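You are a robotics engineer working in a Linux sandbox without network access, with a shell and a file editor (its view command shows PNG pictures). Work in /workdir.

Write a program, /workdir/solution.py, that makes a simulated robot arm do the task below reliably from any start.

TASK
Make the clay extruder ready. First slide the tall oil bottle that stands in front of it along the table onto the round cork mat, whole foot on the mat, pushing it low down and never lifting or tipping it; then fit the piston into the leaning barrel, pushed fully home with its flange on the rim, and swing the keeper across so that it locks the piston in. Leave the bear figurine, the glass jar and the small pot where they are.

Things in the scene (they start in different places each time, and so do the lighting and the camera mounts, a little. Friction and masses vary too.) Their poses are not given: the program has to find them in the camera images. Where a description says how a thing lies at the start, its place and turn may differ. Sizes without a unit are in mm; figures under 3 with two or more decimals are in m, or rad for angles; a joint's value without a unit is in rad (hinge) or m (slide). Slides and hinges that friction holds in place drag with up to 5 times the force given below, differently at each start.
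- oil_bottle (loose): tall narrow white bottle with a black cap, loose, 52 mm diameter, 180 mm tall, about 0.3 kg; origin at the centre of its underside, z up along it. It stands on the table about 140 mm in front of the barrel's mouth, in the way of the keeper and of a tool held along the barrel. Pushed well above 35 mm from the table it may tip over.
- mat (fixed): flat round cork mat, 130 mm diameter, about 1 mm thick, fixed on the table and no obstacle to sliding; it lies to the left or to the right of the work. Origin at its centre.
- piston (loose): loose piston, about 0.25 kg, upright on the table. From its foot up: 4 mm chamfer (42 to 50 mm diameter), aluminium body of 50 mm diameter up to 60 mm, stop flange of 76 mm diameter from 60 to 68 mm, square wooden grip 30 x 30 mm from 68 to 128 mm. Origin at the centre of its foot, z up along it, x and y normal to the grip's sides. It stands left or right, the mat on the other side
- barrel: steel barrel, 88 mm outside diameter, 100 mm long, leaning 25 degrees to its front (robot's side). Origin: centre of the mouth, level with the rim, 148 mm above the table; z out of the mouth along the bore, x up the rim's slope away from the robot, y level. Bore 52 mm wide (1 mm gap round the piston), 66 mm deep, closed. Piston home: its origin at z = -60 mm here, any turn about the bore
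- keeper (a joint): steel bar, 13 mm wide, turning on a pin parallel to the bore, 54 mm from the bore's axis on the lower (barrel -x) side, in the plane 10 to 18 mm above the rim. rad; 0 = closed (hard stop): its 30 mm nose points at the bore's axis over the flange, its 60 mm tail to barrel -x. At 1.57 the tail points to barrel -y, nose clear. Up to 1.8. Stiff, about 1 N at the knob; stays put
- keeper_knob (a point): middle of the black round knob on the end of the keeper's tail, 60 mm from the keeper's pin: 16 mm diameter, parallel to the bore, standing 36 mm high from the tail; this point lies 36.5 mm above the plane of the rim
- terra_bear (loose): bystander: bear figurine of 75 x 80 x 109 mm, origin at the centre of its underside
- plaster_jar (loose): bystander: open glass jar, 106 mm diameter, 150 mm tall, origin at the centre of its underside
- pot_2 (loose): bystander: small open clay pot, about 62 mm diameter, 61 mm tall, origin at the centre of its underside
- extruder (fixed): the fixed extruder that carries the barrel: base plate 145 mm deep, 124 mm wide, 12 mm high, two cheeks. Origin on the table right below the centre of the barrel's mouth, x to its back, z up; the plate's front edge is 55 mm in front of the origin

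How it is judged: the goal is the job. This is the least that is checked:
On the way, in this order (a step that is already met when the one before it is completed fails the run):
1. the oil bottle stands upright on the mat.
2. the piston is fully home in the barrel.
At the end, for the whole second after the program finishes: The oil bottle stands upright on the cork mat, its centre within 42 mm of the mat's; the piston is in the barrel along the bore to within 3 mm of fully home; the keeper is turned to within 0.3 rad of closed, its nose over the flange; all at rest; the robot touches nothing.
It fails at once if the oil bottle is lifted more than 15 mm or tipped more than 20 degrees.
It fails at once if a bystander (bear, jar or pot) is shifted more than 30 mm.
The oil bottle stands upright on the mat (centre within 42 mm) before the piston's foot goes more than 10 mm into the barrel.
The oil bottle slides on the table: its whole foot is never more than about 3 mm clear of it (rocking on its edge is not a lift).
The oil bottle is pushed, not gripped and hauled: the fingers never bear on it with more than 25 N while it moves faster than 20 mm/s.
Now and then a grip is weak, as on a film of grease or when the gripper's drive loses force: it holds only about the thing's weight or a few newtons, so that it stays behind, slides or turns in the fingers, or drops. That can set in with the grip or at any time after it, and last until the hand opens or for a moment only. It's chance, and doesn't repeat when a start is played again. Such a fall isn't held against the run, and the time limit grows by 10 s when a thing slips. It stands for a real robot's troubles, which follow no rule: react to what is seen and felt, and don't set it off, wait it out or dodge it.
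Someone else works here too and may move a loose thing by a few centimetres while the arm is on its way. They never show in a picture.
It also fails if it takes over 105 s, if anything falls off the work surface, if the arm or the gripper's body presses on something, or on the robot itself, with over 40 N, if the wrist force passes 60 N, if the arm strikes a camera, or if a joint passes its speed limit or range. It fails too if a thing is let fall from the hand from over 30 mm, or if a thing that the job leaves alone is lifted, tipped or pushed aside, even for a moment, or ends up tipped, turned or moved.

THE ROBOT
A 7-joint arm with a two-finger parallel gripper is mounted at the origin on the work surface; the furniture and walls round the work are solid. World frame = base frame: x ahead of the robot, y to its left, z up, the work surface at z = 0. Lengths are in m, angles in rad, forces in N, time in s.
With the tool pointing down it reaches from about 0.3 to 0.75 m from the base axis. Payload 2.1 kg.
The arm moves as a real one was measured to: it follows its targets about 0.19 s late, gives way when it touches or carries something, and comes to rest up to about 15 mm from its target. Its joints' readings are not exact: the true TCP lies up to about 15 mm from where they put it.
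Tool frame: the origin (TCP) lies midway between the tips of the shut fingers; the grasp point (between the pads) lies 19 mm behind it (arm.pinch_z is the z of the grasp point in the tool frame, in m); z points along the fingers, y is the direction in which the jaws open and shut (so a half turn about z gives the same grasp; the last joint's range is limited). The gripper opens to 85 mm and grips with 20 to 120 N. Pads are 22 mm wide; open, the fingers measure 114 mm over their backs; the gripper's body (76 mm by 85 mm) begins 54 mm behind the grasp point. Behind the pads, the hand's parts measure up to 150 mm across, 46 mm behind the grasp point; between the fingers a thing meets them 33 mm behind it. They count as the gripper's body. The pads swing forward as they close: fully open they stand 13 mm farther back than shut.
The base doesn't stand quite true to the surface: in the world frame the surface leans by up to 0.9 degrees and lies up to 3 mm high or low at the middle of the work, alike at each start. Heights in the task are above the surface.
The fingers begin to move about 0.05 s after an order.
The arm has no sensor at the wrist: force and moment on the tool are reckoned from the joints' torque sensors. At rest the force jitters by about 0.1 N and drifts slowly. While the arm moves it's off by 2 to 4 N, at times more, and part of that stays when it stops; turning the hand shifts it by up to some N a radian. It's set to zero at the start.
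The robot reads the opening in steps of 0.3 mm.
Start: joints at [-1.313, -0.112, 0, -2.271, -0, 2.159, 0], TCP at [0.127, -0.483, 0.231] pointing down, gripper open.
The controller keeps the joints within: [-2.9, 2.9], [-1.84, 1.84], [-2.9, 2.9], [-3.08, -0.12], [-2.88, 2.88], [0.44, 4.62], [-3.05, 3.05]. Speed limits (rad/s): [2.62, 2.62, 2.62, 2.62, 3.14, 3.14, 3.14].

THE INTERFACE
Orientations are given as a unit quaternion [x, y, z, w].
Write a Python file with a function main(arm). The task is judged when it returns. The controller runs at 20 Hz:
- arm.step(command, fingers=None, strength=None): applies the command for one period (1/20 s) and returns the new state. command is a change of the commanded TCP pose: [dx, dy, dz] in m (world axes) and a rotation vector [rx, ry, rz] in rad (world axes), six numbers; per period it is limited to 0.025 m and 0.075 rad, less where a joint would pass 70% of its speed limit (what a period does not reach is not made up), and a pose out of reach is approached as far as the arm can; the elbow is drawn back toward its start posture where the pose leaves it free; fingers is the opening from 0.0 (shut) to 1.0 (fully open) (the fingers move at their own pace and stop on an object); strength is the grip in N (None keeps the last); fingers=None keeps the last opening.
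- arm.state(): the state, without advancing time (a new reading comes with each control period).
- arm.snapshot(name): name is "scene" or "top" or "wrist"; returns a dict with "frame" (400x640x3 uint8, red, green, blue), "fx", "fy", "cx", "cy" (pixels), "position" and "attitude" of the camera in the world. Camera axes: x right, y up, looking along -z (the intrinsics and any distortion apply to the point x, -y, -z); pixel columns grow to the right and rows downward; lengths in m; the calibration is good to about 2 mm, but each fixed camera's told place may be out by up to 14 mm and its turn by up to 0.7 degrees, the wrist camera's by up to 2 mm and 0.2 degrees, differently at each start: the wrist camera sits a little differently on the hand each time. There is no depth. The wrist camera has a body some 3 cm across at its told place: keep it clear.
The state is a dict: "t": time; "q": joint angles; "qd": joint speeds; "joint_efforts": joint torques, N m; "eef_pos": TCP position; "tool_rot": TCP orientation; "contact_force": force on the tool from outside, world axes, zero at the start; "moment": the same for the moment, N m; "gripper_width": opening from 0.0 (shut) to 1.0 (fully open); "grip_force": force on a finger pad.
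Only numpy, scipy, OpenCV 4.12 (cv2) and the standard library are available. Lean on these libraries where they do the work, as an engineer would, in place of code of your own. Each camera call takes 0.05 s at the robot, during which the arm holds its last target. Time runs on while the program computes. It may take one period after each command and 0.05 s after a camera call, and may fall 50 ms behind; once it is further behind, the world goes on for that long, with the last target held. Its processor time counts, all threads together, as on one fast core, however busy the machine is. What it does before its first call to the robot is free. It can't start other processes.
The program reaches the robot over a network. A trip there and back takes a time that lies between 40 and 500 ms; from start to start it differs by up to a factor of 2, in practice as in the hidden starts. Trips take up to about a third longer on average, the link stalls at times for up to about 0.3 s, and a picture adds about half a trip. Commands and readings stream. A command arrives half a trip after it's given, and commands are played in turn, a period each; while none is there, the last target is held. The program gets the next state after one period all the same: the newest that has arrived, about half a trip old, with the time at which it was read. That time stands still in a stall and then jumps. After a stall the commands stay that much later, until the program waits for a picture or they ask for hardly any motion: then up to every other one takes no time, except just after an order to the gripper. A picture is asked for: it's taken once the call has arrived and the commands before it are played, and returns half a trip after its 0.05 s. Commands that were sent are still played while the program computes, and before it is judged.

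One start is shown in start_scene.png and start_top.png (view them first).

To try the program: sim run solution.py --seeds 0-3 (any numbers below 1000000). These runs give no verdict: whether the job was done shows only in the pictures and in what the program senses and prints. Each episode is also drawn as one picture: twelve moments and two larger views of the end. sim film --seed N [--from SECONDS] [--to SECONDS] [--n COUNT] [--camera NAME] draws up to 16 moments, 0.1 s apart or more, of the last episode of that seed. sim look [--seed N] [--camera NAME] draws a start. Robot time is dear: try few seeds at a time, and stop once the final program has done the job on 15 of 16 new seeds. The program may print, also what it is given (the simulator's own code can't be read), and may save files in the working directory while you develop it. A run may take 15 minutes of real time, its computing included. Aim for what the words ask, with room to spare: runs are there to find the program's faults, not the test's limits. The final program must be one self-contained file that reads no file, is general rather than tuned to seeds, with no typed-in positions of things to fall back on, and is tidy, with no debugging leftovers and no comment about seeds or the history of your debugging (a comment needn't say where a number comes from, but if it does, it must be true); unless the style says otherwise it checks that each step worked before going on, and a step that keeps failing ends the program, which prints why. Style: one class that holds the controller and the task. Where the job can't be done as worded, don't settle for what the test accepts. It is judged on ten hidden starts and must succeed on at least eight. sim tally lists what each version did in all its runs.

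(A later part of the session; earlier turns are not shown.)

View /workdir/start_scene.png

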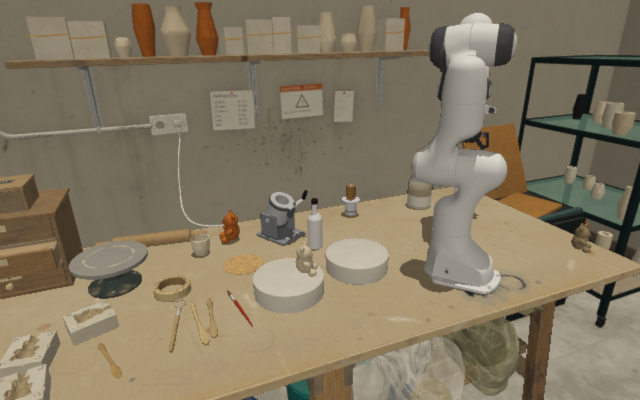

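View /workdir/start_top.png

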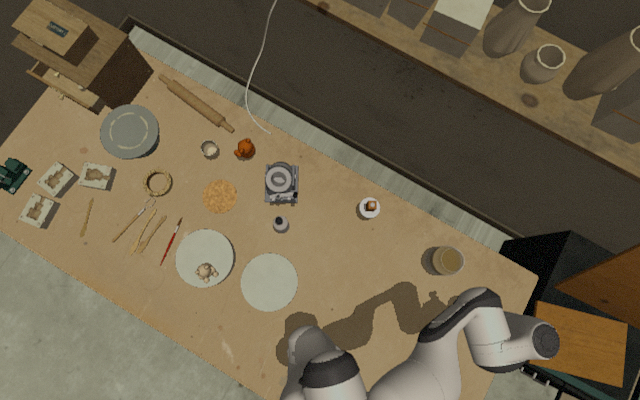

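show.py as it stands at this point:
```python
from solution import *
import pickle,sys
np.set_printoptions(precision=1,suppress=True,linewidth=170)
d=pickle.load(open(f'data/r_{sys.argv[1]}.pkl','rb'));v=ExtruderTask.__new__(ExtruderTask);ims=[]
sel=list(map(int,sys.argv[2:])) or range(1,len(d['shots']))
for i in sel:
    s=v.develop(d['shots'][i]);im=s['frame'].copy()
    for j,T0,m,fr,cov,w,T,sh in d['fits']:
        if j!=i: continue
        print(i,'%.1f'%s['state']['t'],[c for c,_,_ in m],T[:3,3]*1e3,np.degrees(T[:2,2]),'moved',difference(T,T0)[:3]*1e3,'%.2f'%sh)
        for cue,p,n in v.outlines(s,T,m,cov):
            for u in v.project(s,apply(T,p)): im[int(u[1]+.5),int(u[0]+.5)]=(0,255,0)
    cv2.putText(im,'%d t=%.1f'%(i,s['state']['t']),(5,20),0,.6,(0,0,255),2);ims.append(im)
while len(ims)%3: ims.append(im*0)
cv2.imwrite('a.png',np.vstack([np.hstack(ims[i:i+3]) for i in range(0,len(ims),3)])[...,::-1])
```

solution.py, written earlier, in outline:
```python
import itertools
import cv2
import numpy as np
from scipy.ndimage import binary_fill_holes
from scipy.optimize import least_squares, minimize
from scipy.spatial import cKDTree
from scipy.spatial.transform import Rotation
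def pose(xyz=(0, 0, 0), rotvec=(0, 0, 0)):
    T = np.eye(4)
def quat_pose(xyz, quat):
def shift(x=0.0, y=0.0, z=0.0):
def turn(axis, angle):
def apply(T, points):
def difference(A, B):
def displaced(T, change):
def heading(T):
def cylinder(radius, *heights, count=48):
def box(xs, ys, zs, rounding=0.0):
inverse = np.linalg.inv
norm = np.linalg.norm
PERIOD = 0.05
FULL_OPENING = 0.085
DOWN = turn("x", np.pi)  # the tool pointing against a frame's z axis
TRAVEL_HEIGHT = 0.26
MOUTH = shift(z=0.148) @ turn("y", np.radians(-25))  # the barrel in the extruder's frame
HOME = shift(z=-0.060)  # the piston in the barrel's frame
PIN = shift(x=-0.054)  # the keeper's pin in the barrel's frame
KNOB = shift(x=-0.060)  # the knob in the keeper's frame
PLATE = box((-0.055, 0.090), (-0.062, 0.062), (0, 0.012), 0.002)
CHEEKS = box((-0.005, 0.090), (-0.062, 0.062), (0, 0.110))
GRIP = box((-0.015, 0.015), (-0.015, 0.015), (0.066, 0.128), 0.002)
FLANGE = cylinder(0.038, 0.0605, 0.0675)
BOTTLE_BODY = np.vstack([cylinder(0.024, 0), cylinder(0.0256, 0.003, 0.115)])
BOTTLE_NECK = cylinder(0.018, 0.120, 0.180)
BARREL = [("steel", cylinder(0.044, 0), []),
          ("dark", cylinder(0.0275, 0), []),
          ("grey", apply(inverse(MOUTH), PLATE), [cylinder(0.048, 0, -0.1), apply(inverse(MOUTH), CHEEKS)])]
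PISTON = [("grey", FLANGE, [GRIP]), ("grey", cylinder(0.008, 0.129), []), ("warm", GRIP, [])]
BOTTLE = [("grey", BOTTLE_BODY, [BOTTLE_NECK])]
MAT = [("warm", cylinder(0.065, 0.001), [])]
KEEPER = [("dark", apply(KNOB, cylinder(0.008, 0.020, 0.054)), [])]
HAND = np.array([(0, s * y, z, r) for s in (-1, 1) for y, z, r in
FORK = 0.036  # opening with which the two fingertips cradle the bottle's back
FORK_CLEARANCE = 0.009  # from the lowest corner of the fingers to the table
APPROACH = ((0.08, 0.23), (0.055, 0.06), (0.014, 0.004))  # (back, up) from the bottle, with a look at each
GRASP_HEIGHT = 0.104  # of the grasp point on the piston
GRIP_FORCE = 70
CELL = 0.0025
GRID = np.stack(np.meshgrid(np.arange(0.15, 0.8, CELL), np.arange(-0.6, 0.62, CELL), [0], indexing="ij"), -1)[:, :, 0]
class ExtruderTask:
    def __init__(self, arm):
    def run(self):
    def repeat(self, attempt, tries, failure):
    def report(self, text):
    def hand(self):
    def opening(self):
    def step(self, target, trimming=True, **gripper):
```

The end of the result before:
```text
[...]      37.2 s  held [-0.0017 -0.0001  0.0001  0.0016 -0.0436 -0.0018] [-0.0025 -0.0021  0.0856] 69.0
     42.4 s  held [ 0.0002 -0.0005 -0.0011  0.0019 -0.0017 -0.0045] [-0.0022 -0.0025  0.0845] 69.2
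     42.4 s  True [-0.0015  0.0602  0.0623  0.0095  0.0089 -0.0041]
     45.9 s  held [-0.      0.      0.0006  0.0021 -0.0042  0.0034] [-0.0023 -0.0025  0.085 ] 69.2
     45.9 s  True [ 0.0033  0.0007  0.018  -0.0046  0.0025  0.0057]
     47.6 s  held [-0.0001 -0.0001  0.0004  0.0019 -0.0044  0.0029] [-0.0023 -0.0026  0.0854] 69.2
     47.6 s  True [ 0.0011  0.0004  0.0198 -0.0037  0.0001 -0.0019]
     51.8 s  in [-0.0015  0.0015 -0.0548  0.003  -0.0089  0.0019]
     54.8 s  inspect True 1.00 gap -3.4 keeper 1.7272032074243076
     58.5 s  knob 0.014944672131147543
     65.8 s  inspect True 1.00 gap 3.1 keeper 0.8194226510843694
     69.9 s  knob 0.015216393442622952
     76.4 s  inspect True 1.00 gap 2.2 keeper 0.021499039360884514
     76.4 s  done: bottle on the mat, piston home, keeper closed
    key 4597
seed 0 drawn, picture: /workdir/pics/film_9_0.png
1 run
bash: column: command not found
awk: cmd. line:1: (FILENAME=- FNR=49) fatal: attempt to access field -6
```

```bash
cd /workdir; python3 show.py 4597; python3 t_plan.py | grep margin | sed 's/.*room/room/' | sort -k4 -n | head -4
```

View /workdir/a.png

View /workdir/pics/film_9_0.png

```text
1 6.1 ['steel', 'grey'] [595.9 -29.2 159. ] [-25.2   4. ] moved [-5.5  7.2 11. ] 0.96
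1 6.1 ['grey'] [466.5   5.2   3.5] [-1.   1.4] moved [2.7 0.8 3.5] 0.92
2 10.2 ['grey'] [464.4   8.2   3.4] [-1.1  1.5] moved [-0.6  0.3 -0.2] 0.93
3 12.2 ['grey'] [462.9  10.8   7.9] [-1.2 -0.6] moved [-0.4  2.2  4.6] 0.92
4 15.5 ['grey'] [451.2 -68.6   0.6] [-1.  -0.5] moved [ 0.3 -0.2 -7.4] 0.67
5 18.0 ['grey'] [ 449.9 -152.9   -1. ] [-0.9 -0.4] moved [-0.4  1.3 -1.6] 0.76
5 18.0 ['warm'] [ 450.2 -236.4    1.7] [0. 0.] moved [0.4 3.1 2.7] 1.00
6 23.0 ['grey'] [ 444.3 -239.7    1.5] [-1.2  1.6] moved [-0.9  1.1  2.5] 0.99
6 23.0 ['warm'] [ 449.5 -237.7    5.3] [0. 0.] moved [-0.2  1.6  3.8] 1.00
7 28.8 ['grey', 'grey', 'warm'] [554.1 342.1  10.3] [-2.5 -0.3] moved [ 3.3 -1.6 10.3] 0.99
8 32.5 ['grey', 'grey', 'warm'] [550.3 343.4  11. ] [-2.4 -0.3] moved [ 0.9 -1.2  0.7] 0.98
9 37.2 ['grey', 'grey', 'warm'] [547.7 339.8  30.6] [-2.5  2.3] moved [ 0.5 -3.7 -0.1] 0.84
10 42.4 ['grey', 'grey', 'warm'] [575.1  31.3 216.8] [-25.5   4.5] moved [ 0.   0.3 -1. ] 0.86
10 42.4 ['steel', 'grey'] [593.2 -33.7 162.4] [-25.8   5.2] moved [-3.1 -0.3  3.4] 0.99
11 45.9 ['grey', 'grey', 'warm'] [585.4 -32.3 178.2] [-25.6   5.4] moved [-1.  -1.9  1.2] 0.61
11 45.9 ['steel', 'grey'] [590.5 -34.  160.7] [-25.8   5.2] moved [-0.7 -0.3 -1.7] 0.95
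12 47.6 ['grey', 'grey', 'warm'] [582.6 -31.9 179. ] [-25.8   5.4] moved [-0.2 -2.  -0.4] 0.56
12 47.6 ['steel', 'grey'] [590.5 -34.  160.9] [-25.8   5.2] moved [-0.1  1.9  0.2] 0.96
13 54.8 ['steel', 'grey'] [590.3 -34.  160.9] [-25.8   5.2] moved [-0.6  1.6  0. ] 0.96
13 54.8 ['grey', 'warm'] [618.7 -36.4 104.2] [-25.9   4.5] moved [ 1.4  3.1 -3.4] 1.00
13 54.8 ['dark'] [549.  -24.6 124.3] [-25.8   5.2] moved [  5.9   0.5 -11.8] 1.00
14 65.8 ['steel', 'grey'] [594.  -31.  159.9] [-25.6   5.2] moved [ 0.4 -0.3 -1. ] 0.83
14 65.8 ['grey', 'warm'] [619.9 -35.7 109.5] [-25.6   5.2] moved [-0.9  0.8  3. ] 1.00
14 65.8 ['dark'] [552.  -23.2 125.6] [-25.6   5.2] moved [ 5.3 -0.8 -9.7] 1.00
15 76.4 ['steel', 'grey'] [593.9 -31.  160.8] [-25.6   5.2] moved [-1.2  1.1  0.9] 0.90
15 76.4 ['grey', 'warm'] [620.2 -35.9 109.5] [-25.6   5.2] moved [-0.5  0.6  2.2] 1.00
15 76.4 ['dark'] [551.7 -23.3 127.7] [-25.6   5.2] moved [ 5.1 -1.1 -8.5] 1.00
room 33 margin 0.22 j4 at 0 370 q4max -1.94 qd 1.44
room 35 margin 0.26 j4 at 0 399 q4max -2.11 qd 0.92
room 26 margin 0.30 j4 at 0 419 q4max -1.46 qd 1.02
room 35 margin 0.33 j4 at 0 400 q4max -2.03 qd 0.91
```

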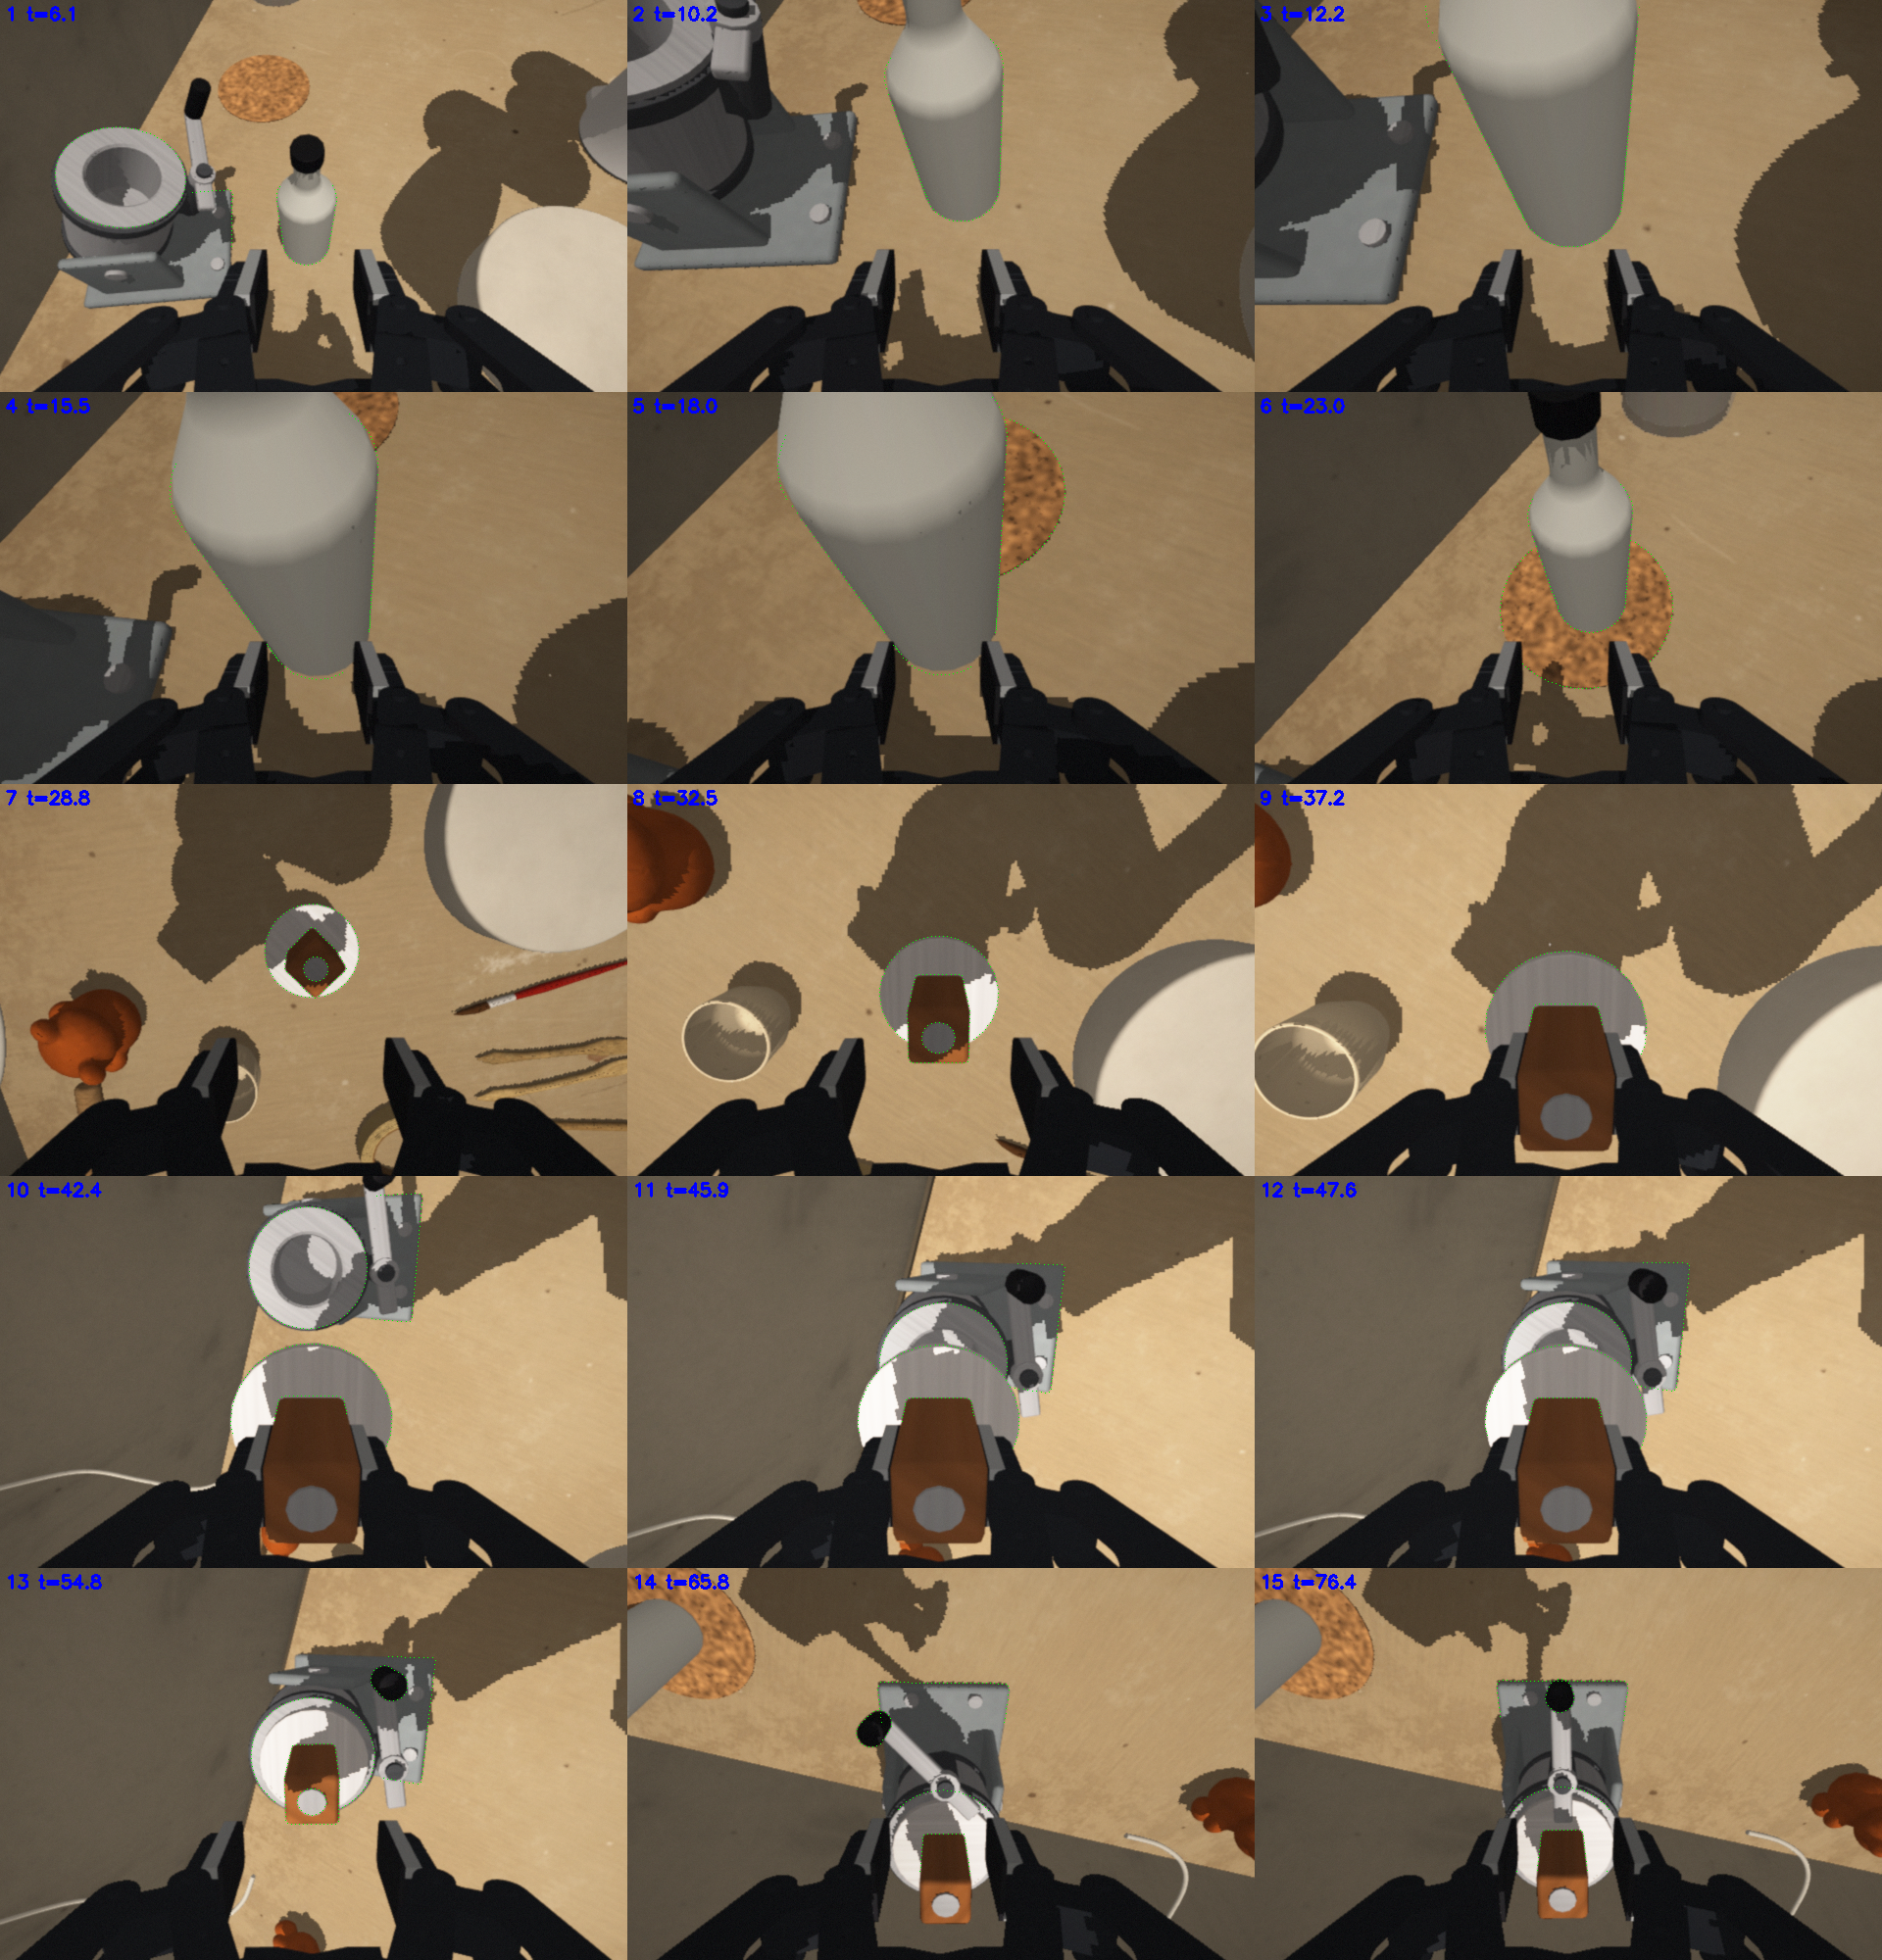

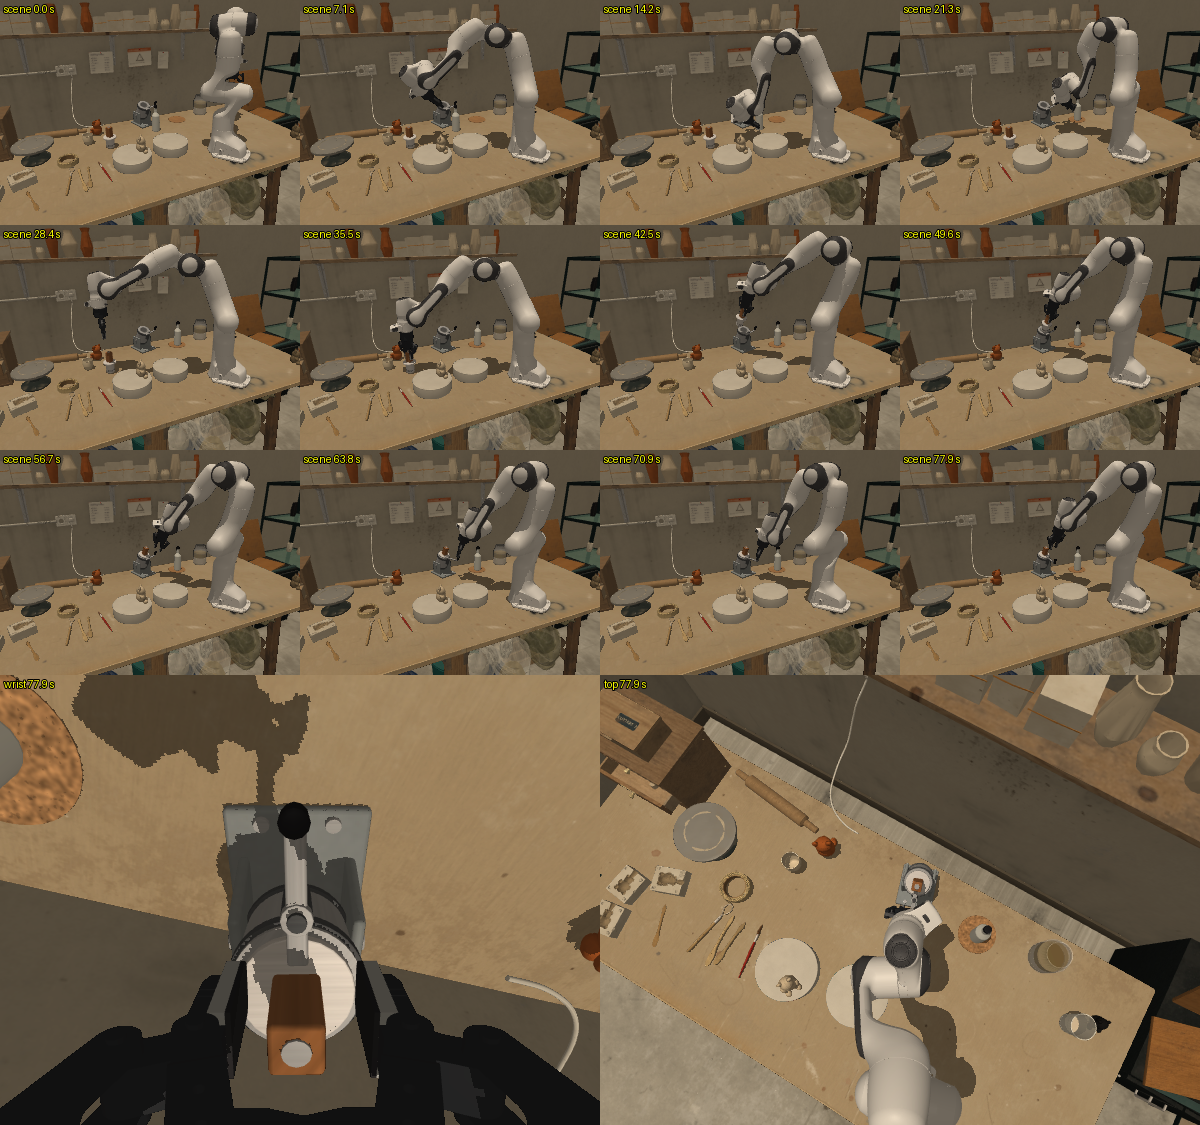

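```bash
cd /workdir; cat > trace.py <<'E'
from solution import *
import pickle,sys
np.set_printoptions(precision=1,suppress=True,linewidth=190,floatmode='fixed')
d=pickle.load(open(f'data/r_{sys.argv[1]}.pkl','rb'));a,b,n=float(sys.argv[2]),float(sys.argv[3]),int(sys.argv[4])
B=np.eye(4)
if len(sys.argv)>5: B=[f[6] for f in d['fits'] if f[2][0][0]=='steel' and d['shots'][f[0]]['state']['t']<a+5][-1]
Bi=inverse(B)
for T,trim,s in d['log'][::n]:
    if a<s['t']<b:
        H=quat_pose(s['eef_pos'],s['tool_rot']);e=difference(Bi@H,Bi@T)
        print('%.2f'%s['t'],'tgt',(Bi@T)[:3,3]*1e3,'err',e[:3]*1e3,np.degrees(e[3:]),'trim',Bi[:3,:3]@trim[:3]*1e3,'F',Bi[:3,:3]@s['contact_force'],'w %.1f g %.0f'%(s['gripper_width']*85,s['grip_force']))
E
python3 trace.py 4597 43 53.5 4 b; echo; python3 trace.py 4597 56.5 63 3 b; echo;  python3 trace.py 4597 11 21 4
```

```text
43.08 tgt [  5.9  17.9 116.1] err [-0.2 33.4 23.9] [-0.0  0.1 -1.1] trim [8.6 1.7 4.4] F [ -4.4 -10.4  -1.6] w 29.1 g 69
43.26 tgt [  5.3   4.3 107.8] err [ 0.3 34.4 22.6] [-0.1  0.2 -1.5] trim [9.1 2.2 3.8] F [-4.2 -8.5 -2.6] w 29.1 g 69
43.48 tgt [  5.1  -0.9 104.7] err [ 0.6 20.6 13.1] [-0.4  0.2 -1.2] trim [9.4 2.4 3.6] F [ -4.9 -10.1  -2.7] w 29.1 g 69
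43.66 tgt [  5.1  -0.9 104.7] err [0.4 7.6 4.1] [-0.5  0.2 -0.9] trim [9.4 2.4 3.5] F [-5.5 -9.9 -1.5] w 29.1 g 69
43.87 tgt [  5.1  -0.9 104.7] err [ 0.3  1.5 -0.9] [-0.4  0.2 -0.5] trim [9.4 2.4 3.9] F [ -5.2 -10.2  -3.6] w 29.1 g 69
44.07 tgt [  5.1  -0.9 104.7] err [ 0.4  1.6 -1.4] [-0.2  0.2 -0.3] trim [9.3 2.1 4.3] F [ -4.2 -12.0  -4.0] w 29.1 g 69
44.27 tgt [  5.1  -0.9 104.7] err [ 0.7  1.8 -1.3] [ 0.0  0.2 -0.1] trim [9.1 1.6 4.7] F [ -4.7 -11.4  -4.1] w 29.1 g 69
44.47 tgt [  5.1  -0.9 104.7] err [ 1.0  1.5 -1.2] [0.2 0.2 0.1] trim [8.9 1.0 5.1] F [ -5.5 -11.1  -4.6] w 29.1 g 69
44.67 tgt [  5.1  -0.9 104.7] err [ 1.4  0.4 -1.2] [0.2 0.1 0.2] trim [8.5 0.7 5.5] F [ -5.5 -10.5  -3.1] w 29.1 g 69
44.88 tgt [  5.1  -0.9 104.7] err [ 1.5 -0.4 -1.3] [0.2 0.1 0.2] trim [8.1 0.7 5.9] F [ -5.3 -11.0  -3.6] w 29.1 g 69
45.08 tgt [  5.1  -0.9 104.7] err [ 1.3 -0.6 -1.5] [0.2 0.1 0.2] trim [7.6 0.8 6.4] F [ -5.1 -11.4  -4.3] w 29.1 g 69
45.26 tgt [  5.1  -0.9 104.7] err [ 1.0 -0.6 -1.6] [0.1 0.0 0.2] trim [7.3 1.0 6.9] F [ -5.1 -11.7  -4.6] w 29.1 g 69
45.46 tgt [  5.1  -0.9 104.7] err [ 0.7 -0.5 -1.7] [0.1 0.0 0.2] trim [7.0 1.2 7.4] F [ -5.4 -11.8  -4.2] w 29.1 g 69
46.14 tgt [  3.5  -1.5 104.8] err [ 1.9  0.5 -1.9] [-0.2  0.1  0.2] trim [6.9 1.2 7.9] F [ -5.4 -11.1  -3.5] w 29.1 g 69
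46.35 tgt [  1.9  -2.0 104.9] err [ 3.4  1.0 -2.1] [-0.3  0.1  0.1] trim [6.8 1.2 8.5] F [ -5.5 -11.4  -3.7] w 29.1 g 69
46.54 tgt [  1.9  -2.0 104.9] err [ 2.5  0.9 -2.6] [-0.2  0.1 -0.1] trim [6.8 1.3 9.2] F [ -5.6 -12.1  -3.7] w 29.1 g 69
46.74 tgt [  1.9  -2.0 104.9] err [ 1.1  0.6 -2.7] [-0.1  0.1 -0.2] trim [ 6.8  1.2 10.0] F [ -4.7 -11.9  -4.0] w 29.1 g 69
46.95 tgt [  1.9  -2.0 104.9] err [ 0.7  0.5 -1.8] [-0.0  0.1 -0.2] trim [ 6.9  1.2 10.7] F [ -3.9 -10.9  -3.9] w 29.1 g 69
47.14 tgt [  1.9  -2.0 104.9] err [ 1.0  0.6 -0.9] [ 0.0 -0.0 -0.2] trim [ 6.6  1.0 11.2] F [-4.2 -9.3 -3.4] w 29.1 g 69
47.74 tgt [  1.9  -2.0 103.3] err [0.9 0.4 2.1] [ 0.0 -0.1 -0.1] trim [ 6.3  0.9 11.1] F [ -4.8 -10.4  -3.0] w 29.1 g 69
47.96 tgt [ 1.9 -2.1 99.3] err [0.8 0.4 6.1] [-0.0 -0.1 -0.1] trim [ 6.0  0.8 10.9] F [ -4.4 -10.1  -3.4] w 29.1 g 69
48.15 tgt [ 1.9 -2.1 94.3] err [ 0.1  0.3 10.7] [-0.1 -0.0 -0.0] trim [ 5.8  0.7 10.8] F [ -5.3 -11.3  -2.8] w 29.1 g 69
48.34 tgt [ 1.9 -2.2 89.3] err [-1.0 -0.1 14.9] [-0.1  0.0 -0.0] trim [ 6.0  0.7 10.7] F [ -5.0 -11.4  -2.5] w 29.1 g 69
48.53 tgt [ 1.8 -2.2 84.3] err [-2.3 -0.6 18.1] [-0.1 -0.1 -0.0] trim [ 6.5  0.8 10.2] F [ -4.5 -11.5  -2.8] w 29.1 g 69
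48.76 tgt [ 1.8 -2.3 79.8] err [-3.0 -0.7 17.7] [-0.0 -0.1  0.0] trim [7.3 1.1 9.2] F [-3.0 -8.9 -3.0] w 29.1 g 69
48.96 tgt [ 1.8 -2.3 77.6] err [-3.9 -0.7 14.2] [-0.0 -0.1  0.0] trim [8.2 1.3 8.2] F [-4.5 -9.0 -3.2] w 29.1 g 69
49.12 tgt [ 1.8 -2.3 76.1] err [-4.7 -0.6 10.9] [ 0.0 -0.0  0.0] trim [8.5 1.3 8.1] F [ -4.9 -11.4  -0.9] w 29.1 g 69
49.36 tgt [ 1.8 -2.3 71.4] err [-5.3 -0.5 11.1] [ 0.0 -0.1  0.0] trim [8.5 1.3 8.1] F [ -3.4 -10.0  -1.8] w 29.1 g 69
49.55 tgt [ 1.8 -2.3 64.4] err [-4.7 -0.4 17.2] [ 0.1 -0.2  0.0] trim [8.5 1.3 8.1] F [ -4.4 -10.2  -2.6] w 29.1 g 69
49.73 tgt [ 1.8 -2.3 57.5] err [-3.6 -0.3 22.5] [ 0.1 -0.4  0.0] trim [8.5 1.3 8.1] F [ -3.7 -10.0  -1.7] w 29.1 g 69
49.95 tgt [ 1.8 -2.3 50.6] err [-2.8 -1.1 23.7] [ 0.1 -0.6 -0.0] trim [8.5 1.3 8.1] F [ -2.8 -11.8  -1.1] w 29.1 g 69
50.15 tgt [ 1.8 -2.3 43.7] err [-2.8 -0.5 22.7] [ 0.1 -0.6 -0.0] trim [8.5 1.3 8.1] F [ -2.3 -10.8  -3.0] w 29.1 g 69
50.35 tgt [ 1.8 -2.3 36.8] err [-2.7 -0.2 22.3] [ 0.1 -0.5  0.0] trim [8.5 1.3 8.1] F [-1.8 -9.5 -1.6] w 29.1 g 69
50.55 tgt [ 1.8 -2.3 29.8] err [-2.7  0.1 22.5] [ 0.1 -0.5  0.0] trim [8.5 1.3 8.1] F [ -4.6 -10.1  -3.8] w 29.1 g 69
50.73 tgt [ 1.8 -2.3 22.9] err [-2.6  0.2 23.4] [ 0.1 -0.5  0.0] trim [8.5 1.3 8.1] F [ -3.6 -11.1  -2.8] w 29.1 g 69
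50.95 tgt [ 1.8 -2.3 16.7] err [-2.3  0.5 22.9] [ 0.2 -0.5  0.0] trim [8.5 1.3 8.1] F [ -3.7 -11.1  -1.0] w 29.1 g 69
51.14 tgt [ 1.8 -2.3 13.6] err [-2.2  0.8 22.4] [ 0.2 -0.5  0.1] trim [8.5 1.3 8.1] F [ -6.0 -11.9   2.3] w 29.1 g 70
51.36 tgt [ 1.8 -2.3 13.4] err [-2.2  1.0 20.0] [ 0.2 -0.5  0.1] trim [8.5 1.3 8.1] F [-5.7 -9.3  3.7] w 29.1 g 70
51.55 tgt [ 1.8 -2.3 13.4] err [-2.2  1.2 17.8] [ 0.2 -0.5  0.1] trim [8.5 1.3 8.1] F [-4.9 -8.7  6.5] w 29.1 g 70
51.75 tgt [ 1.8 -2.3 13.4] err [-2.2  1.2 17.3] [ 0.2 -0.5  0.1] trim [8.5 1.3 8.1] F [-4.7 -9.3  6.2] w 29.1 g 70
51.95 tgt [ 1.1 -1.9 18.8] err [-1.5  0.9 11.9] [ 0.1 -0.4  0.1] trim [8.5 1.3 8.1] F [-4.7 -9.3  6.2] w 29.1 g 70
52.14 tgt [ 0.0 -1.3 27.4] err [-0.4  0.2  3.2] [ 0.0 -0.1  0.0] trim [8.5 1.3 8.1] F [-4.8 -9.3  6.1] w 29.1 g 70
52.35 tgt [-0.4 -1.0 30.7] err [0.0 0.0 0.0] [-0.0 -0.0  0.0] trim [8.5 1.3 8.1] F [-4.8 -9.8  4.4] w 29.1 g 70
52.56 tgt [-0.4 -1.0 30.7] err [0.1 0.1 0.1] [ 0.0 -0.0  0.0] trim [8.5 1.3 8.1] F [ -3.9 -10.4  -2.0] w 30.4 g 0
52.76 tgt [-0.4 -1.0 30.7] err [2.8 1.0 2.0] [ 0.1 -0.5  0.0] trim [8.5 1.3 8.1] F [ -3.2 -11.2  -2.9] w 54.9 g 0
52.95 tgt [-0.4 -1.0 30.7] err [3.4 0.8 2.6] [ 0.1 -0.6  0.0] trim [8.5 1.3 8.1] F [ -2.7 -10.8  -2.8] w 54.9 g 0
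53.12 tgt [-0.6 -1.7 41.8] err [ 3.6  1.4 -8.4] [ 0.1 -0.6  0.0] trim [7.4 1.1 7.2] F [ -2.8 -10.6  -2.6] w 54.9 g 0
53.35 tgt [-1.1 -3.3 70.6] err [  4.2   3.1 -37.2] [ 0.1 -0.6  0.0] trim [6.3 0.8 7.0] F [ -3.0 -10.3  -2.8] w 54.9 g 0

56.52 tgt [-44.7 -59.3  40.1] err [-2.8 -0.2 39.6] [ 0.4  0.1 -0.4] trim [ 1.8 -2.5  6.5] F [ -0.4 -10.5   0.3] w 39.9 g 0
56.67 tgt [-44.7 -59.3  32.3] err [-4.0 -1.0 37.6] [ 0.3 -0.2 -0.0] trim [ 2.5 -2.3  6.7] F [-3.2 -9.4  0.6] w 39.9 g 0
56.83 tgt [-44.7 -59.3  28.4] err [-6.2 -1.7 30.9] [ 0.1 -0.3  0.4] trim [ 3.6 -2.1  6.9] F [ -4.3 -11.8   1.5] w 39.9 g 0
56.97 tgt [-44.7 -59.3  28.0] err [-7.6 -2.6 21.9] [-0.0 -0.3  1.0] trim [ 4.9 -1.7  7.4] F [ -3.8 -10.6  -0.2] w 39.9 g 0
57.09 tgt [-44.7 -59.3  28.0] err [-7.3 -3.2 15.3] [-0.1 -0.2  1.4] trim [ 6.0 -1.1  7.7] F [ -3.6 -11.1   0.9] w 39.9 g 0
57.25 tgt [-44.7 -59.3  28.0] err [-5.8 -3.4 10.1] [-0.2 -0.1  1.6] trim [ 6.8 -0.5  7.3] F [ -3.0 -10.8   0.8] w 39.9 g 0
57.40 tgt [-44.7 -59.3  28.0] err [-3.5 -2.8  8.8] [-0.2 -0.1  1.5] trim [7.2 0.1 6.2] F [-2.8 -9.8 -0.6] w 39.9 g 0
57.56 tgt [-44.7 -59.3  28.0] err [-1.2 -2.0  9.2] [-0.2 -0.3  1.4] trim [7.5 0.5 4.9] F [ -2.1 -10.6  -0.7] w 39.9 g 0
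57.70 tgt [-44.7 -59.3  28.0] err [-0.3 -1.6  9.2] [-0.2 -0.4  1.3] trim [7.9 0.9 3.7] F [ -2.8 -11.8  -0.3] w 39.9 g 0
57.84 tgt [-44.7 -59.3  28.0] err [-0.1 -1.3  8.6] [-0.2 -0.3  1.2] trim [8.2 1.2 2.4] F [ -2.8 -11.2  -0.7] w 39.9 g 0
58.02 tgt [-44.7 -59.3  28.0] err [-0.0 -1.0  7.1] [-0.2 -0.2  1.0] trim [8.2 1.2 2.4] F [ -3.4 -10.2  -0.6] w 39.9 g 0
58.17 tgt [-44.7 -59.3  28.0] err [ 0.2 -0.9  5.9] [-0.2 -0.1  0.8] trim [8.2 1.2 2.4] F [ -4.2 -10.9   0.4] w 39.9 g 0
58.33 tgt [-44.7 -59.3  28.0] err [ 0.6 -0.8  4.7] [-0.2 -0.0  0.7] trim [8.2 1.2 2.4] F [ -4.0 -10.9   1.2] w 18.2 g 0
58.47 tgt [-44.7 -59.3  28.0] err [ 0.6 -0.8  4.6] [-0.2 -0.0  0.7] trim [8.2 1.2 2.4] F [ -4.9 -11.4   6.3] w 14.9 g 26
58.61 tgt [-45.3 -59.4  28.0] err [ 1.3 -0.7  4.6] [-0.2 -0.0  1.3] trim [8.2 1.4 1.7] F [ -4.9 -11.0   6.4] w 14.9 g 26
58.77 tgt [-48.0 -59.7  28.0] err [ 3.9 -0.4  4.6] [-0.2 -0.0  3.9] trim [8.1 1.6 0.7] F [ -5.0 -10.9   6.3] w 14.9 g 26
58.92 tgt [-52.6 -60.0  28.0] err [ 8.6 -0.1  4.6] [-0.2 -0.0  8.3] trim [ 8.0  1.8 -0.3] F [ -5.5 -10.5   6.6] w 14.9 g 26
59.07 tgt [-57.9 -59.9  28.0] err [13.9 -0.2  4.6] [-0.2 -0.0 12.4] trim [ 7.8  2.0 -1.4] F [ -5.2 -11.4   6.5] w 14.9 g 26
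59.22 tgt [-63.2 -59.3  28.0] err [18.2 -1.1  4.4] [-0.2  0.1 15.2] trim [ 7.6  2.1 -2.3] F [ -7.0 -11.8  11.4] w 14.9 g 27
59.36 tgt [-68.5 -58.2  28.0] err [19.7 -2.6  4.4] [-0.3  0.3 16.4] trim [ 7.2  2.3 -3.2] F [ -7.4 -10.0  11.1] w 14.9 g 27
59.51 tgt [-73.6 -56.7  28.0] err [19.8 -4.2  4.5] [-0.3  0.3 16.7] trim [ 6.8  2.5 -4.1] F [ -7.9 -11.3  13.1] w 14.9 g 27
59.67 tgt [-78.5 -54.8  28.0] err [19.0 -5.8  4.6] [-0.3  0.2 16.6] trim [ 6.4  2.8 -4.9] F [ -9.0 -11.1  14.4] w 14.9 g 27
59.81 tgt [-83.3 -52.4  28.0] err [18.7 -7.4  4.7] [-0.3  0.1 17.0] trim [ 6.1  3.0 -5.9] F [ -9.7 -11.9  16.1] w 14.9 g 27
59.97 tgt [-87.8 -49.6  28.0] err [17.5 -8.9  4.7] [-0.3 -0.0 16.9] trim [ 5.8  3.3 -6.8] F [ -8.3 -12.2  15.0] w 14.9 g 28
60.12 tgt [-92.1 -46.4  28.0] err [ 16.5 -10.3   4.8] [-0.4 -0.1 16.9] trim [ 5.6  3.5 -7.8] F [ -8.6 -10.7  16.9] w 14.9 g 28
60.27 tgt [-96.1 -42.8  28.0] err [ 15.2 -11.4   4.9] [-0.4 -0.3 16.7] trim [ 5.4  3.8 -8.8] F [-10.7 -11.9  19.4] w 14.9 g 28
60.41 tgt [-99.7 -38.9  28.0] err [ 15.1 -13.2   4.8] [-0.5 -0.4 17.4] trim [ 5.3  4.0 -9.8] F [-10.8 -11.1  20.2] w 14.9 g 28
60.57 tgt [-103.0  -34.7   28.0] err [ 13.7 -14.4   4.9] [-0.6 -0.5 17.2] trim [  5.0   4.4 -10.7] F [-11.4 -11.8  22.5] w 14.9 g 29
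60.72 tgt [-105.8  -30.2   28.0] err [ 12.3 -15.4   4.9] [-0.7 -0.5 17.3] trim [  4.8   4.8 -11.7] F [-11.6 -11.9  22.8] w 14.9 g 29
60.87 tgt [-108.3  -25.5   28.0] err [ 11.3 -17.0   4.8] [-0.8 -0.5 17.4] trim [  4.6   5.2 -12.7] F [-12.0 -11.2  25.8] w 14.9 g 30
61.02 tgt [-98.3 -41.3  32.8] err [-2.6  2.8  0.0] [-0.0 -0.0 -3.3] trim [  4.5   5.6 -13.3] F [-12.5 -10.2  26.7] w 14.9 g 30
61.17 tgt [-98.3 -41.3  32.8] err [-6.1  7.3 -0.0] [-0.1 -0.1 -8.7] trim [  4.3   6.1 -14.3] F [-15.2  -9.8  31.1] w 14.9 g 31
61.29 tgt [-98.3 -41.3  32.8] err [-8.1 10.4  0.0] [ -0.2  -0.2 -11.7] trim [  4.3   6.6 -15.4] F [-13.3  -9.8  27.4] w 14.9 g 30
61.47 tgt [-98.3 -41.3  32.8] err [-6.5  8.1  0.5] [-0.2 -0.2 -7.2] trim [  4.2   7.3 -16.4] F [-10.1  -5.4  10.9] w 14.9 g 28
61.61 tgt [-98.3 -41.3  32.8] err [-2.5  2.9  0.2] [-0.0 -0.3 -2.9] trim [  5.2   6.5 -16.4] F [-14.0  -3.9  18.4] w 14.9 g 29
61.77 tgt [-98.3 -41.3  32.8] err [-2.0  2.4  0.2] [ 0.2 -0.3 -1.5] trim [  5.8   5.8 -16.4] F [-12.4  -6.2  16.8] w 14.9 g 29
61.92 tgt [-99.0 -40.3  32.9] err [-0.9  1.2  0.1] [ 0.1 -0.2 -0.6] trim [  5.8   5.8 -16.4] F [-12.4  -5.0  16.8] w 14.9 g 29
62.08 tgt [-99.7 -39.4  32.9] err [ 0.1 -0.0  0.1] [ 0.0 -0.1  0.3] trim [  5.8   5.8 -16.4] F [-10.9  -5.3  17.0] w 14.9 g 29
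62.22 tgt [-100.2  -38.8   33.0] err [ 0.7 -0.8 -0.0] [-0.0 -0.0  0.9] trim [  5.8   5.8 -16.4] F [-12.2  -5.8  17.3] w 14.9 g 29
62.37 tgt [-100.2  -38.8   33.0] err [ 0.7 -0.8 -0.0] [-0.0 -0.0  1.0] trim [  5.8   5.8 -16.4] F [-12.1  -6.3  17.6] w 14.9 g 29
62.49 tgt [-100.2  -38.8   33.0] err [ 0.7 -0.8 -0.0] [-0.0 -0.0  1.0] trim [  5.8   5.8 -16.4] F [-11.0  -5.7  13.8] w 15.5 g 16
62.66 tgt [-100.2  -38.8   33.0] err [-1.0  1.8 -6.5] [0.5 0.6 0.7] trim [  5.8   5.8 -16.4] F [-5.6 -7.0  0.6] w 38.9 g 0
62.81 tgt [-100.2  -38.8   33.0] err [ -2.0   4.1 -12.5] [1.0 1.1 0.5] trim [  5.8   5.8 -16.4] F [-7.7 -6.5 -1.4] w 39.9 g 0
62.97 tgt [-100.3  -38.8   36.7] err [ -1.6   4.5 -18.6] [1.2 1.3 0.5] trim [  5.6   5.2 -15.6] F [-7.7 -5.8  0.6] w 39.9 g 0

11.12 tgt [472.3  47.3  26.5] err [ 7.1 21.3 24.7] [ 0.3  0.0 -1.1] trim [ 1.1  3.6 -1.6] F [-6.2 -9.3  2.5] w 35.9 g 0
11.33 tgt [472.2  47.0  26.0] err [ 1.4 11.9  8.7] [ 0.6  0.8 -1.1] trim [ 0.7  2.4 -0.8] F [-6.7 -9.0  1.5] w 35.9 g 0
11.54 tgt [472.2  47.0  26.0] err [-1.5  5.3 -0.0] [ 0.6  1.2 -0.7] trim [ 1.1  1.1 -0.1] F [-4.7 -7.7  2.9] w 35.9 g 0
11.72 tgt [472.2  47.0  26.0] err [-1.6  3.2 -1.3] [ 0.6  1.2 -0.5] trim [ 1.7 -0.0  0.5] F [-4.3 -8.0  3.1] w 35.9 g 0
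12.39 tgt [471.8  46.0  26.1] err [ 0.9  1.4 -1.0] [0.2 0.9 0.3] trim [ 1.7 -0.3  0.8] F [-5.1 -8.0  2.0] w 35.9 g 0
12.61 tgt [470.5  42.1  26.3] err [ 2.4  5.2 -1.2] [0.2 0.9 0.2] trim [ 1.5 -0.4  1.1] F [-4.7 -7.9  1.9] w 35.9 g 0
12.82 tgt [468.8  37.6  26.5] err [ 4.1  8.4 -1.7] [0.1 0.9 0.1] trim [ 1.2 -0.5  1.5] F [-3.8 -6.9  2.1] w 35.9 g 0
13.01 tgt [468.2  35.9  26.6] err [ 4.2  6.4 -2.9] [-0.1  0.8  0.2] trim [ 0.9 -0.3  2.0] F [-3.5 -8.7  3.5] w 35.9 g 0
13.22 tgt [467.3  31.8  26.6] err [ 3.8  5.4 -4.2] [-0.3  0.6 -0.4] trim [0.3 0.0 3.0] F [-4.7 -8.8  2.6] w 35.9 g 0
13.40 tgt [465.2  21.0  26.6] err [ 4.9 14.3 -3.8] [-0.3  0.4 -1.8] trim [-0.3  0.4  4.3] F [-7.7 -9.1  2.7] w 35.9 g 0
13.61 tgt [463.0   7.8  26.6] err [ 6.7 25.0 -2.7] [-0.3  0.0 -2.7] trim [-1.0  0.4  5.3] F [-5.9 -7.9  2.6] w 35.9 g 0
13.78 tgt [461.0  -5.5  26.6] err [ 7.4 32.1 -2.6] [-0.2 -0.2 -3.0] trim [-1.7  0.5  6.2] F [-4.1 -6.5  1.7] w 35.9 g 0
13.99 tgt [459.3 -18.8  26.6] err [ 6.7 32.2 -2.0] [-0.3 -0.4 -2.6] trim [-2.4  0.2  6.9] F [-6.0 -6.1  2.3] w 35.9 g 0
14.21 tgt [457.8 -32.2  26.6] err [ 4.8 31.2 -0.7] [-0.4 -0.4 -2.2] trim [-3.0  0.0  7.4] F [-5.4 -7.5  0.9] w 35.9 g 1
14.41 tgt [456.7 -43.1  26.6] err [ 3.2 28.7  0.4] [-0.4 -0.4 -2.0] trim [-3.2 -0.2  7.5] F [-3.8 -9.2  1.7] w 35.9 g 0
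14.62 tgt [456.3 -47.2  26.6] err [ 1.3 18.8  1.2] [-0.2 -0.3 -1.3] trim [-3.1 -0.5  7.3] F [-4.8 -8.9  0.5] w 35.9 g 0
14.82 tgt [456.3 -47.2  26.6] err [-0.8  6.8  1.5] [-0.1 -0.2 -0.7] trim [-2.8 -0.7  6.8] F [-4.5 -8.9  1.5] w 35.9 g 0
14.99 tgt [456.3 -47.2  26.6] err [-1.9  1.5  1.7] [ 0.1 -0.2 -0.5] trim [-2.3 -0.8  6.3] F [-4.9 -8.1  1.5] w 35.9 g 0
15.62 tgt [456.0 -49.8  25.7] err [-1.7  2.5  2.6] [ 0.2 -0.2 -0.5] trim [-1.7 -0.8  5.8] F [-5.9 -9.0  2.4] w 35.9 g 1
15.82 tgt [455.2 -59.0  22.5] err [-0.9 11.7  5.8] [ 0.2 -0.2 -1.1] trim [-1.1 -0.8  5.2] F [-6.1 -8.9  2.3] w 35.9 g 1
16.01 tgt [454.2 -72.4  19.2] err [ 0.7 23.2  9.0] [ 0.1 -0.1 -1.5] trim [-0.5 -0.8  4.7] F [-6.1 -6.4  3.5] w 35.9 g 1
16.23 tgt [453.3 -85.8  19.2] err [ 3.0 28.4  8.0] [-0.1 -0.0 -1.3] trim [-0.3 -0.4  3.9] F [-5.1 -6.9  5.9] w 36.1 g 1
16.40 tgt [452.5 -99.2  19.2] err [ 4.4 32.4  6.3] [-0.2 -0.1 -1.2] trim [-0.7  0.2  2.7] F [-6.1 -7.6  4.0] w 36.1 g 1
16.62 tgt [ 451.8 -112.7   19.2] err [ 5.0 30.5  4.4] [-0.3 -0.1 -1.1] trim [-1.6  0.1  1.4] F [-6.4 -6.4  4.3] w 36.1 g 1
16.81 tgt [ 451.3 -124.9   19.2] err [ 4.9 31.4  3.0] [-0.3 -0.0 -1.2] trim [-2.6  0.1  0.2] F [-4.1 -7.4  3.1] w 36.1 g 1
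16.99 tgt [ 451.0 -130.7   19.2] err [ 4.5 26.2  1.8] [-0.3 -0.0 -0.9] trim [-3.7  0.4 -0.6] F [-3.4 -8.7  5.0] w 36.1 g 1
17.21 tgt [ 451.0 -131.2   19.2] err [ 2.9 11.9  0.4] [-0.2 -0.0 -0.5] trim [-4.7  0.3 -1.0] F [-5.0 -6.9  4.3] w 36.1 g 1
17.42 tgt [ 451.0 -131.2   19.2] err [ 1.1  2.7 -0.7] [-0.0  0.0 -0.3] trim [-5.3  0.2 -1.0] F [-4.1 -9.8  3.9] w 36.1 g 1
18.02 tgt [ 451.0 -131.6   19.2] err [ 0.1  0.5 -1.8] [ 0.3 -0.0 -0.2] trim [-5.5  0.1 -0.6] F [-4.4 -9.3  2.4] w 36.1 g 1
18.23 tgt [ 450.8 -138.1   18.7] err [ 0.3  7.0 -1.3] [ 0.3 -0.0 -0.5] trim [-5.5  0.1 -0.0] F [-4.1 -9.4  2.4] w 36.1 g 1
18.43 tgt [ 450.5 -151.4   17.7] err [ 0.6 20.1 -0.3] [ 0.3 -0.0 -0.9] trim [-5.5  0.1  0.5] F [-4.4 -9.2  3.5] w 36.1 g 1
18.65 tgt [ 450.3 -166.1   17.6] err [-0.2 29.5 -0.3] [ 0.1  0.0 -1.2] trim [-5.5  0.1  1.1] F [-5.0 -6.5  3.5] w 36.1 g 1
18.85 tgt [ 450.1 -180.8   17.6] err [-1.1 32.2 -0.6] [-0.1  0.1 -1.2] trim [-5.1  0.5  1.6] F [-3.7 -8.9  3.9] w 36.1 g 1
19.05 tgt [ 450.0 -195.5   17.6] err [-1.6 32.8 -0.7] [-0.2  0.1 -1.2] trim [-4.5  0.4  1.8] F [-2.0 -8.6  3.2] w 36.1 g 1
19.24 tgt [ 449.9 -208.8   17.6] err [-2.6 32.4 -0.7] [-0.1  0.2 -1.2] trim [-3.8  0.3  2.0] F [-5.0 -6.4  4.0] w 36.1 g 1
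19.43 tgt [ 449.9 -215.3   17.6] err [-4.4 25.3 -0.7] [ 0.0  0.2 -1.0] trim [-2.7 -0.0  2.2] F [-3.7 -7.3  3.1] w 36.1 g 1
19.65 tgt [ 449.7 -213.9   17.8] err [-6.5  9.4 -0.9] [ 0.2  0.3 -0.6] trim [-1.4  0.5  2.5] F [-4.2 -6.6  5.3] w 36.1 g 1
19.85 tgt [ 448.9 -207.4   18.7] err [-7.0 -6.3 -1.6] [ 0.4  0.3 -0.5] trim [-0.2  0.7  2.7] F [-4.7 -9.1  1.8] w 36.1 g 1
20.03 tgt [ 448.3 -201.8   19.5] err [ -6.1 -12.3  -2.9] [ 0.6  0.3 -0.5] trim [1.1 0.9 3.0] F [-4.6 -8.8  3.2] w 35.9 g 0
20.24 tgt [ 448.1 -199.5   23.0] err [-3.2 -7.3 -7.8] [1.0 0.2 0.0] trim [2.4 1.0 3.6] F [ -4.8 -11.0   1.1] w 35.9 g 0
20.42 tgt [ 447.2 -191.7   43.2] err [  0.5  -8.7 -28.0] [ 1.1 -0.0  0.5] trim [3.2 0.9 4.9] F [ -3.3 -11.6   2.1] w 35.9 g 0
20.62 tgt [ 445.6 -178.2   78.1] err [  4.7 -19.2 -60.7] [ 0.8 -0.3  0.8] trim [3.0 0.2 6.1] F [ -2.9 -10.1   0.6] w 35.9 g 0
20.84 tgt [ 444.5 -168.7  102.8] err [ 11.9 -24.1 -71.1] [ 0.4 -1.3  0.3] trim [ 1.9 -1.0  6.1] F [ -4.7 -12.0   0.9] w 35.9 g 0
```

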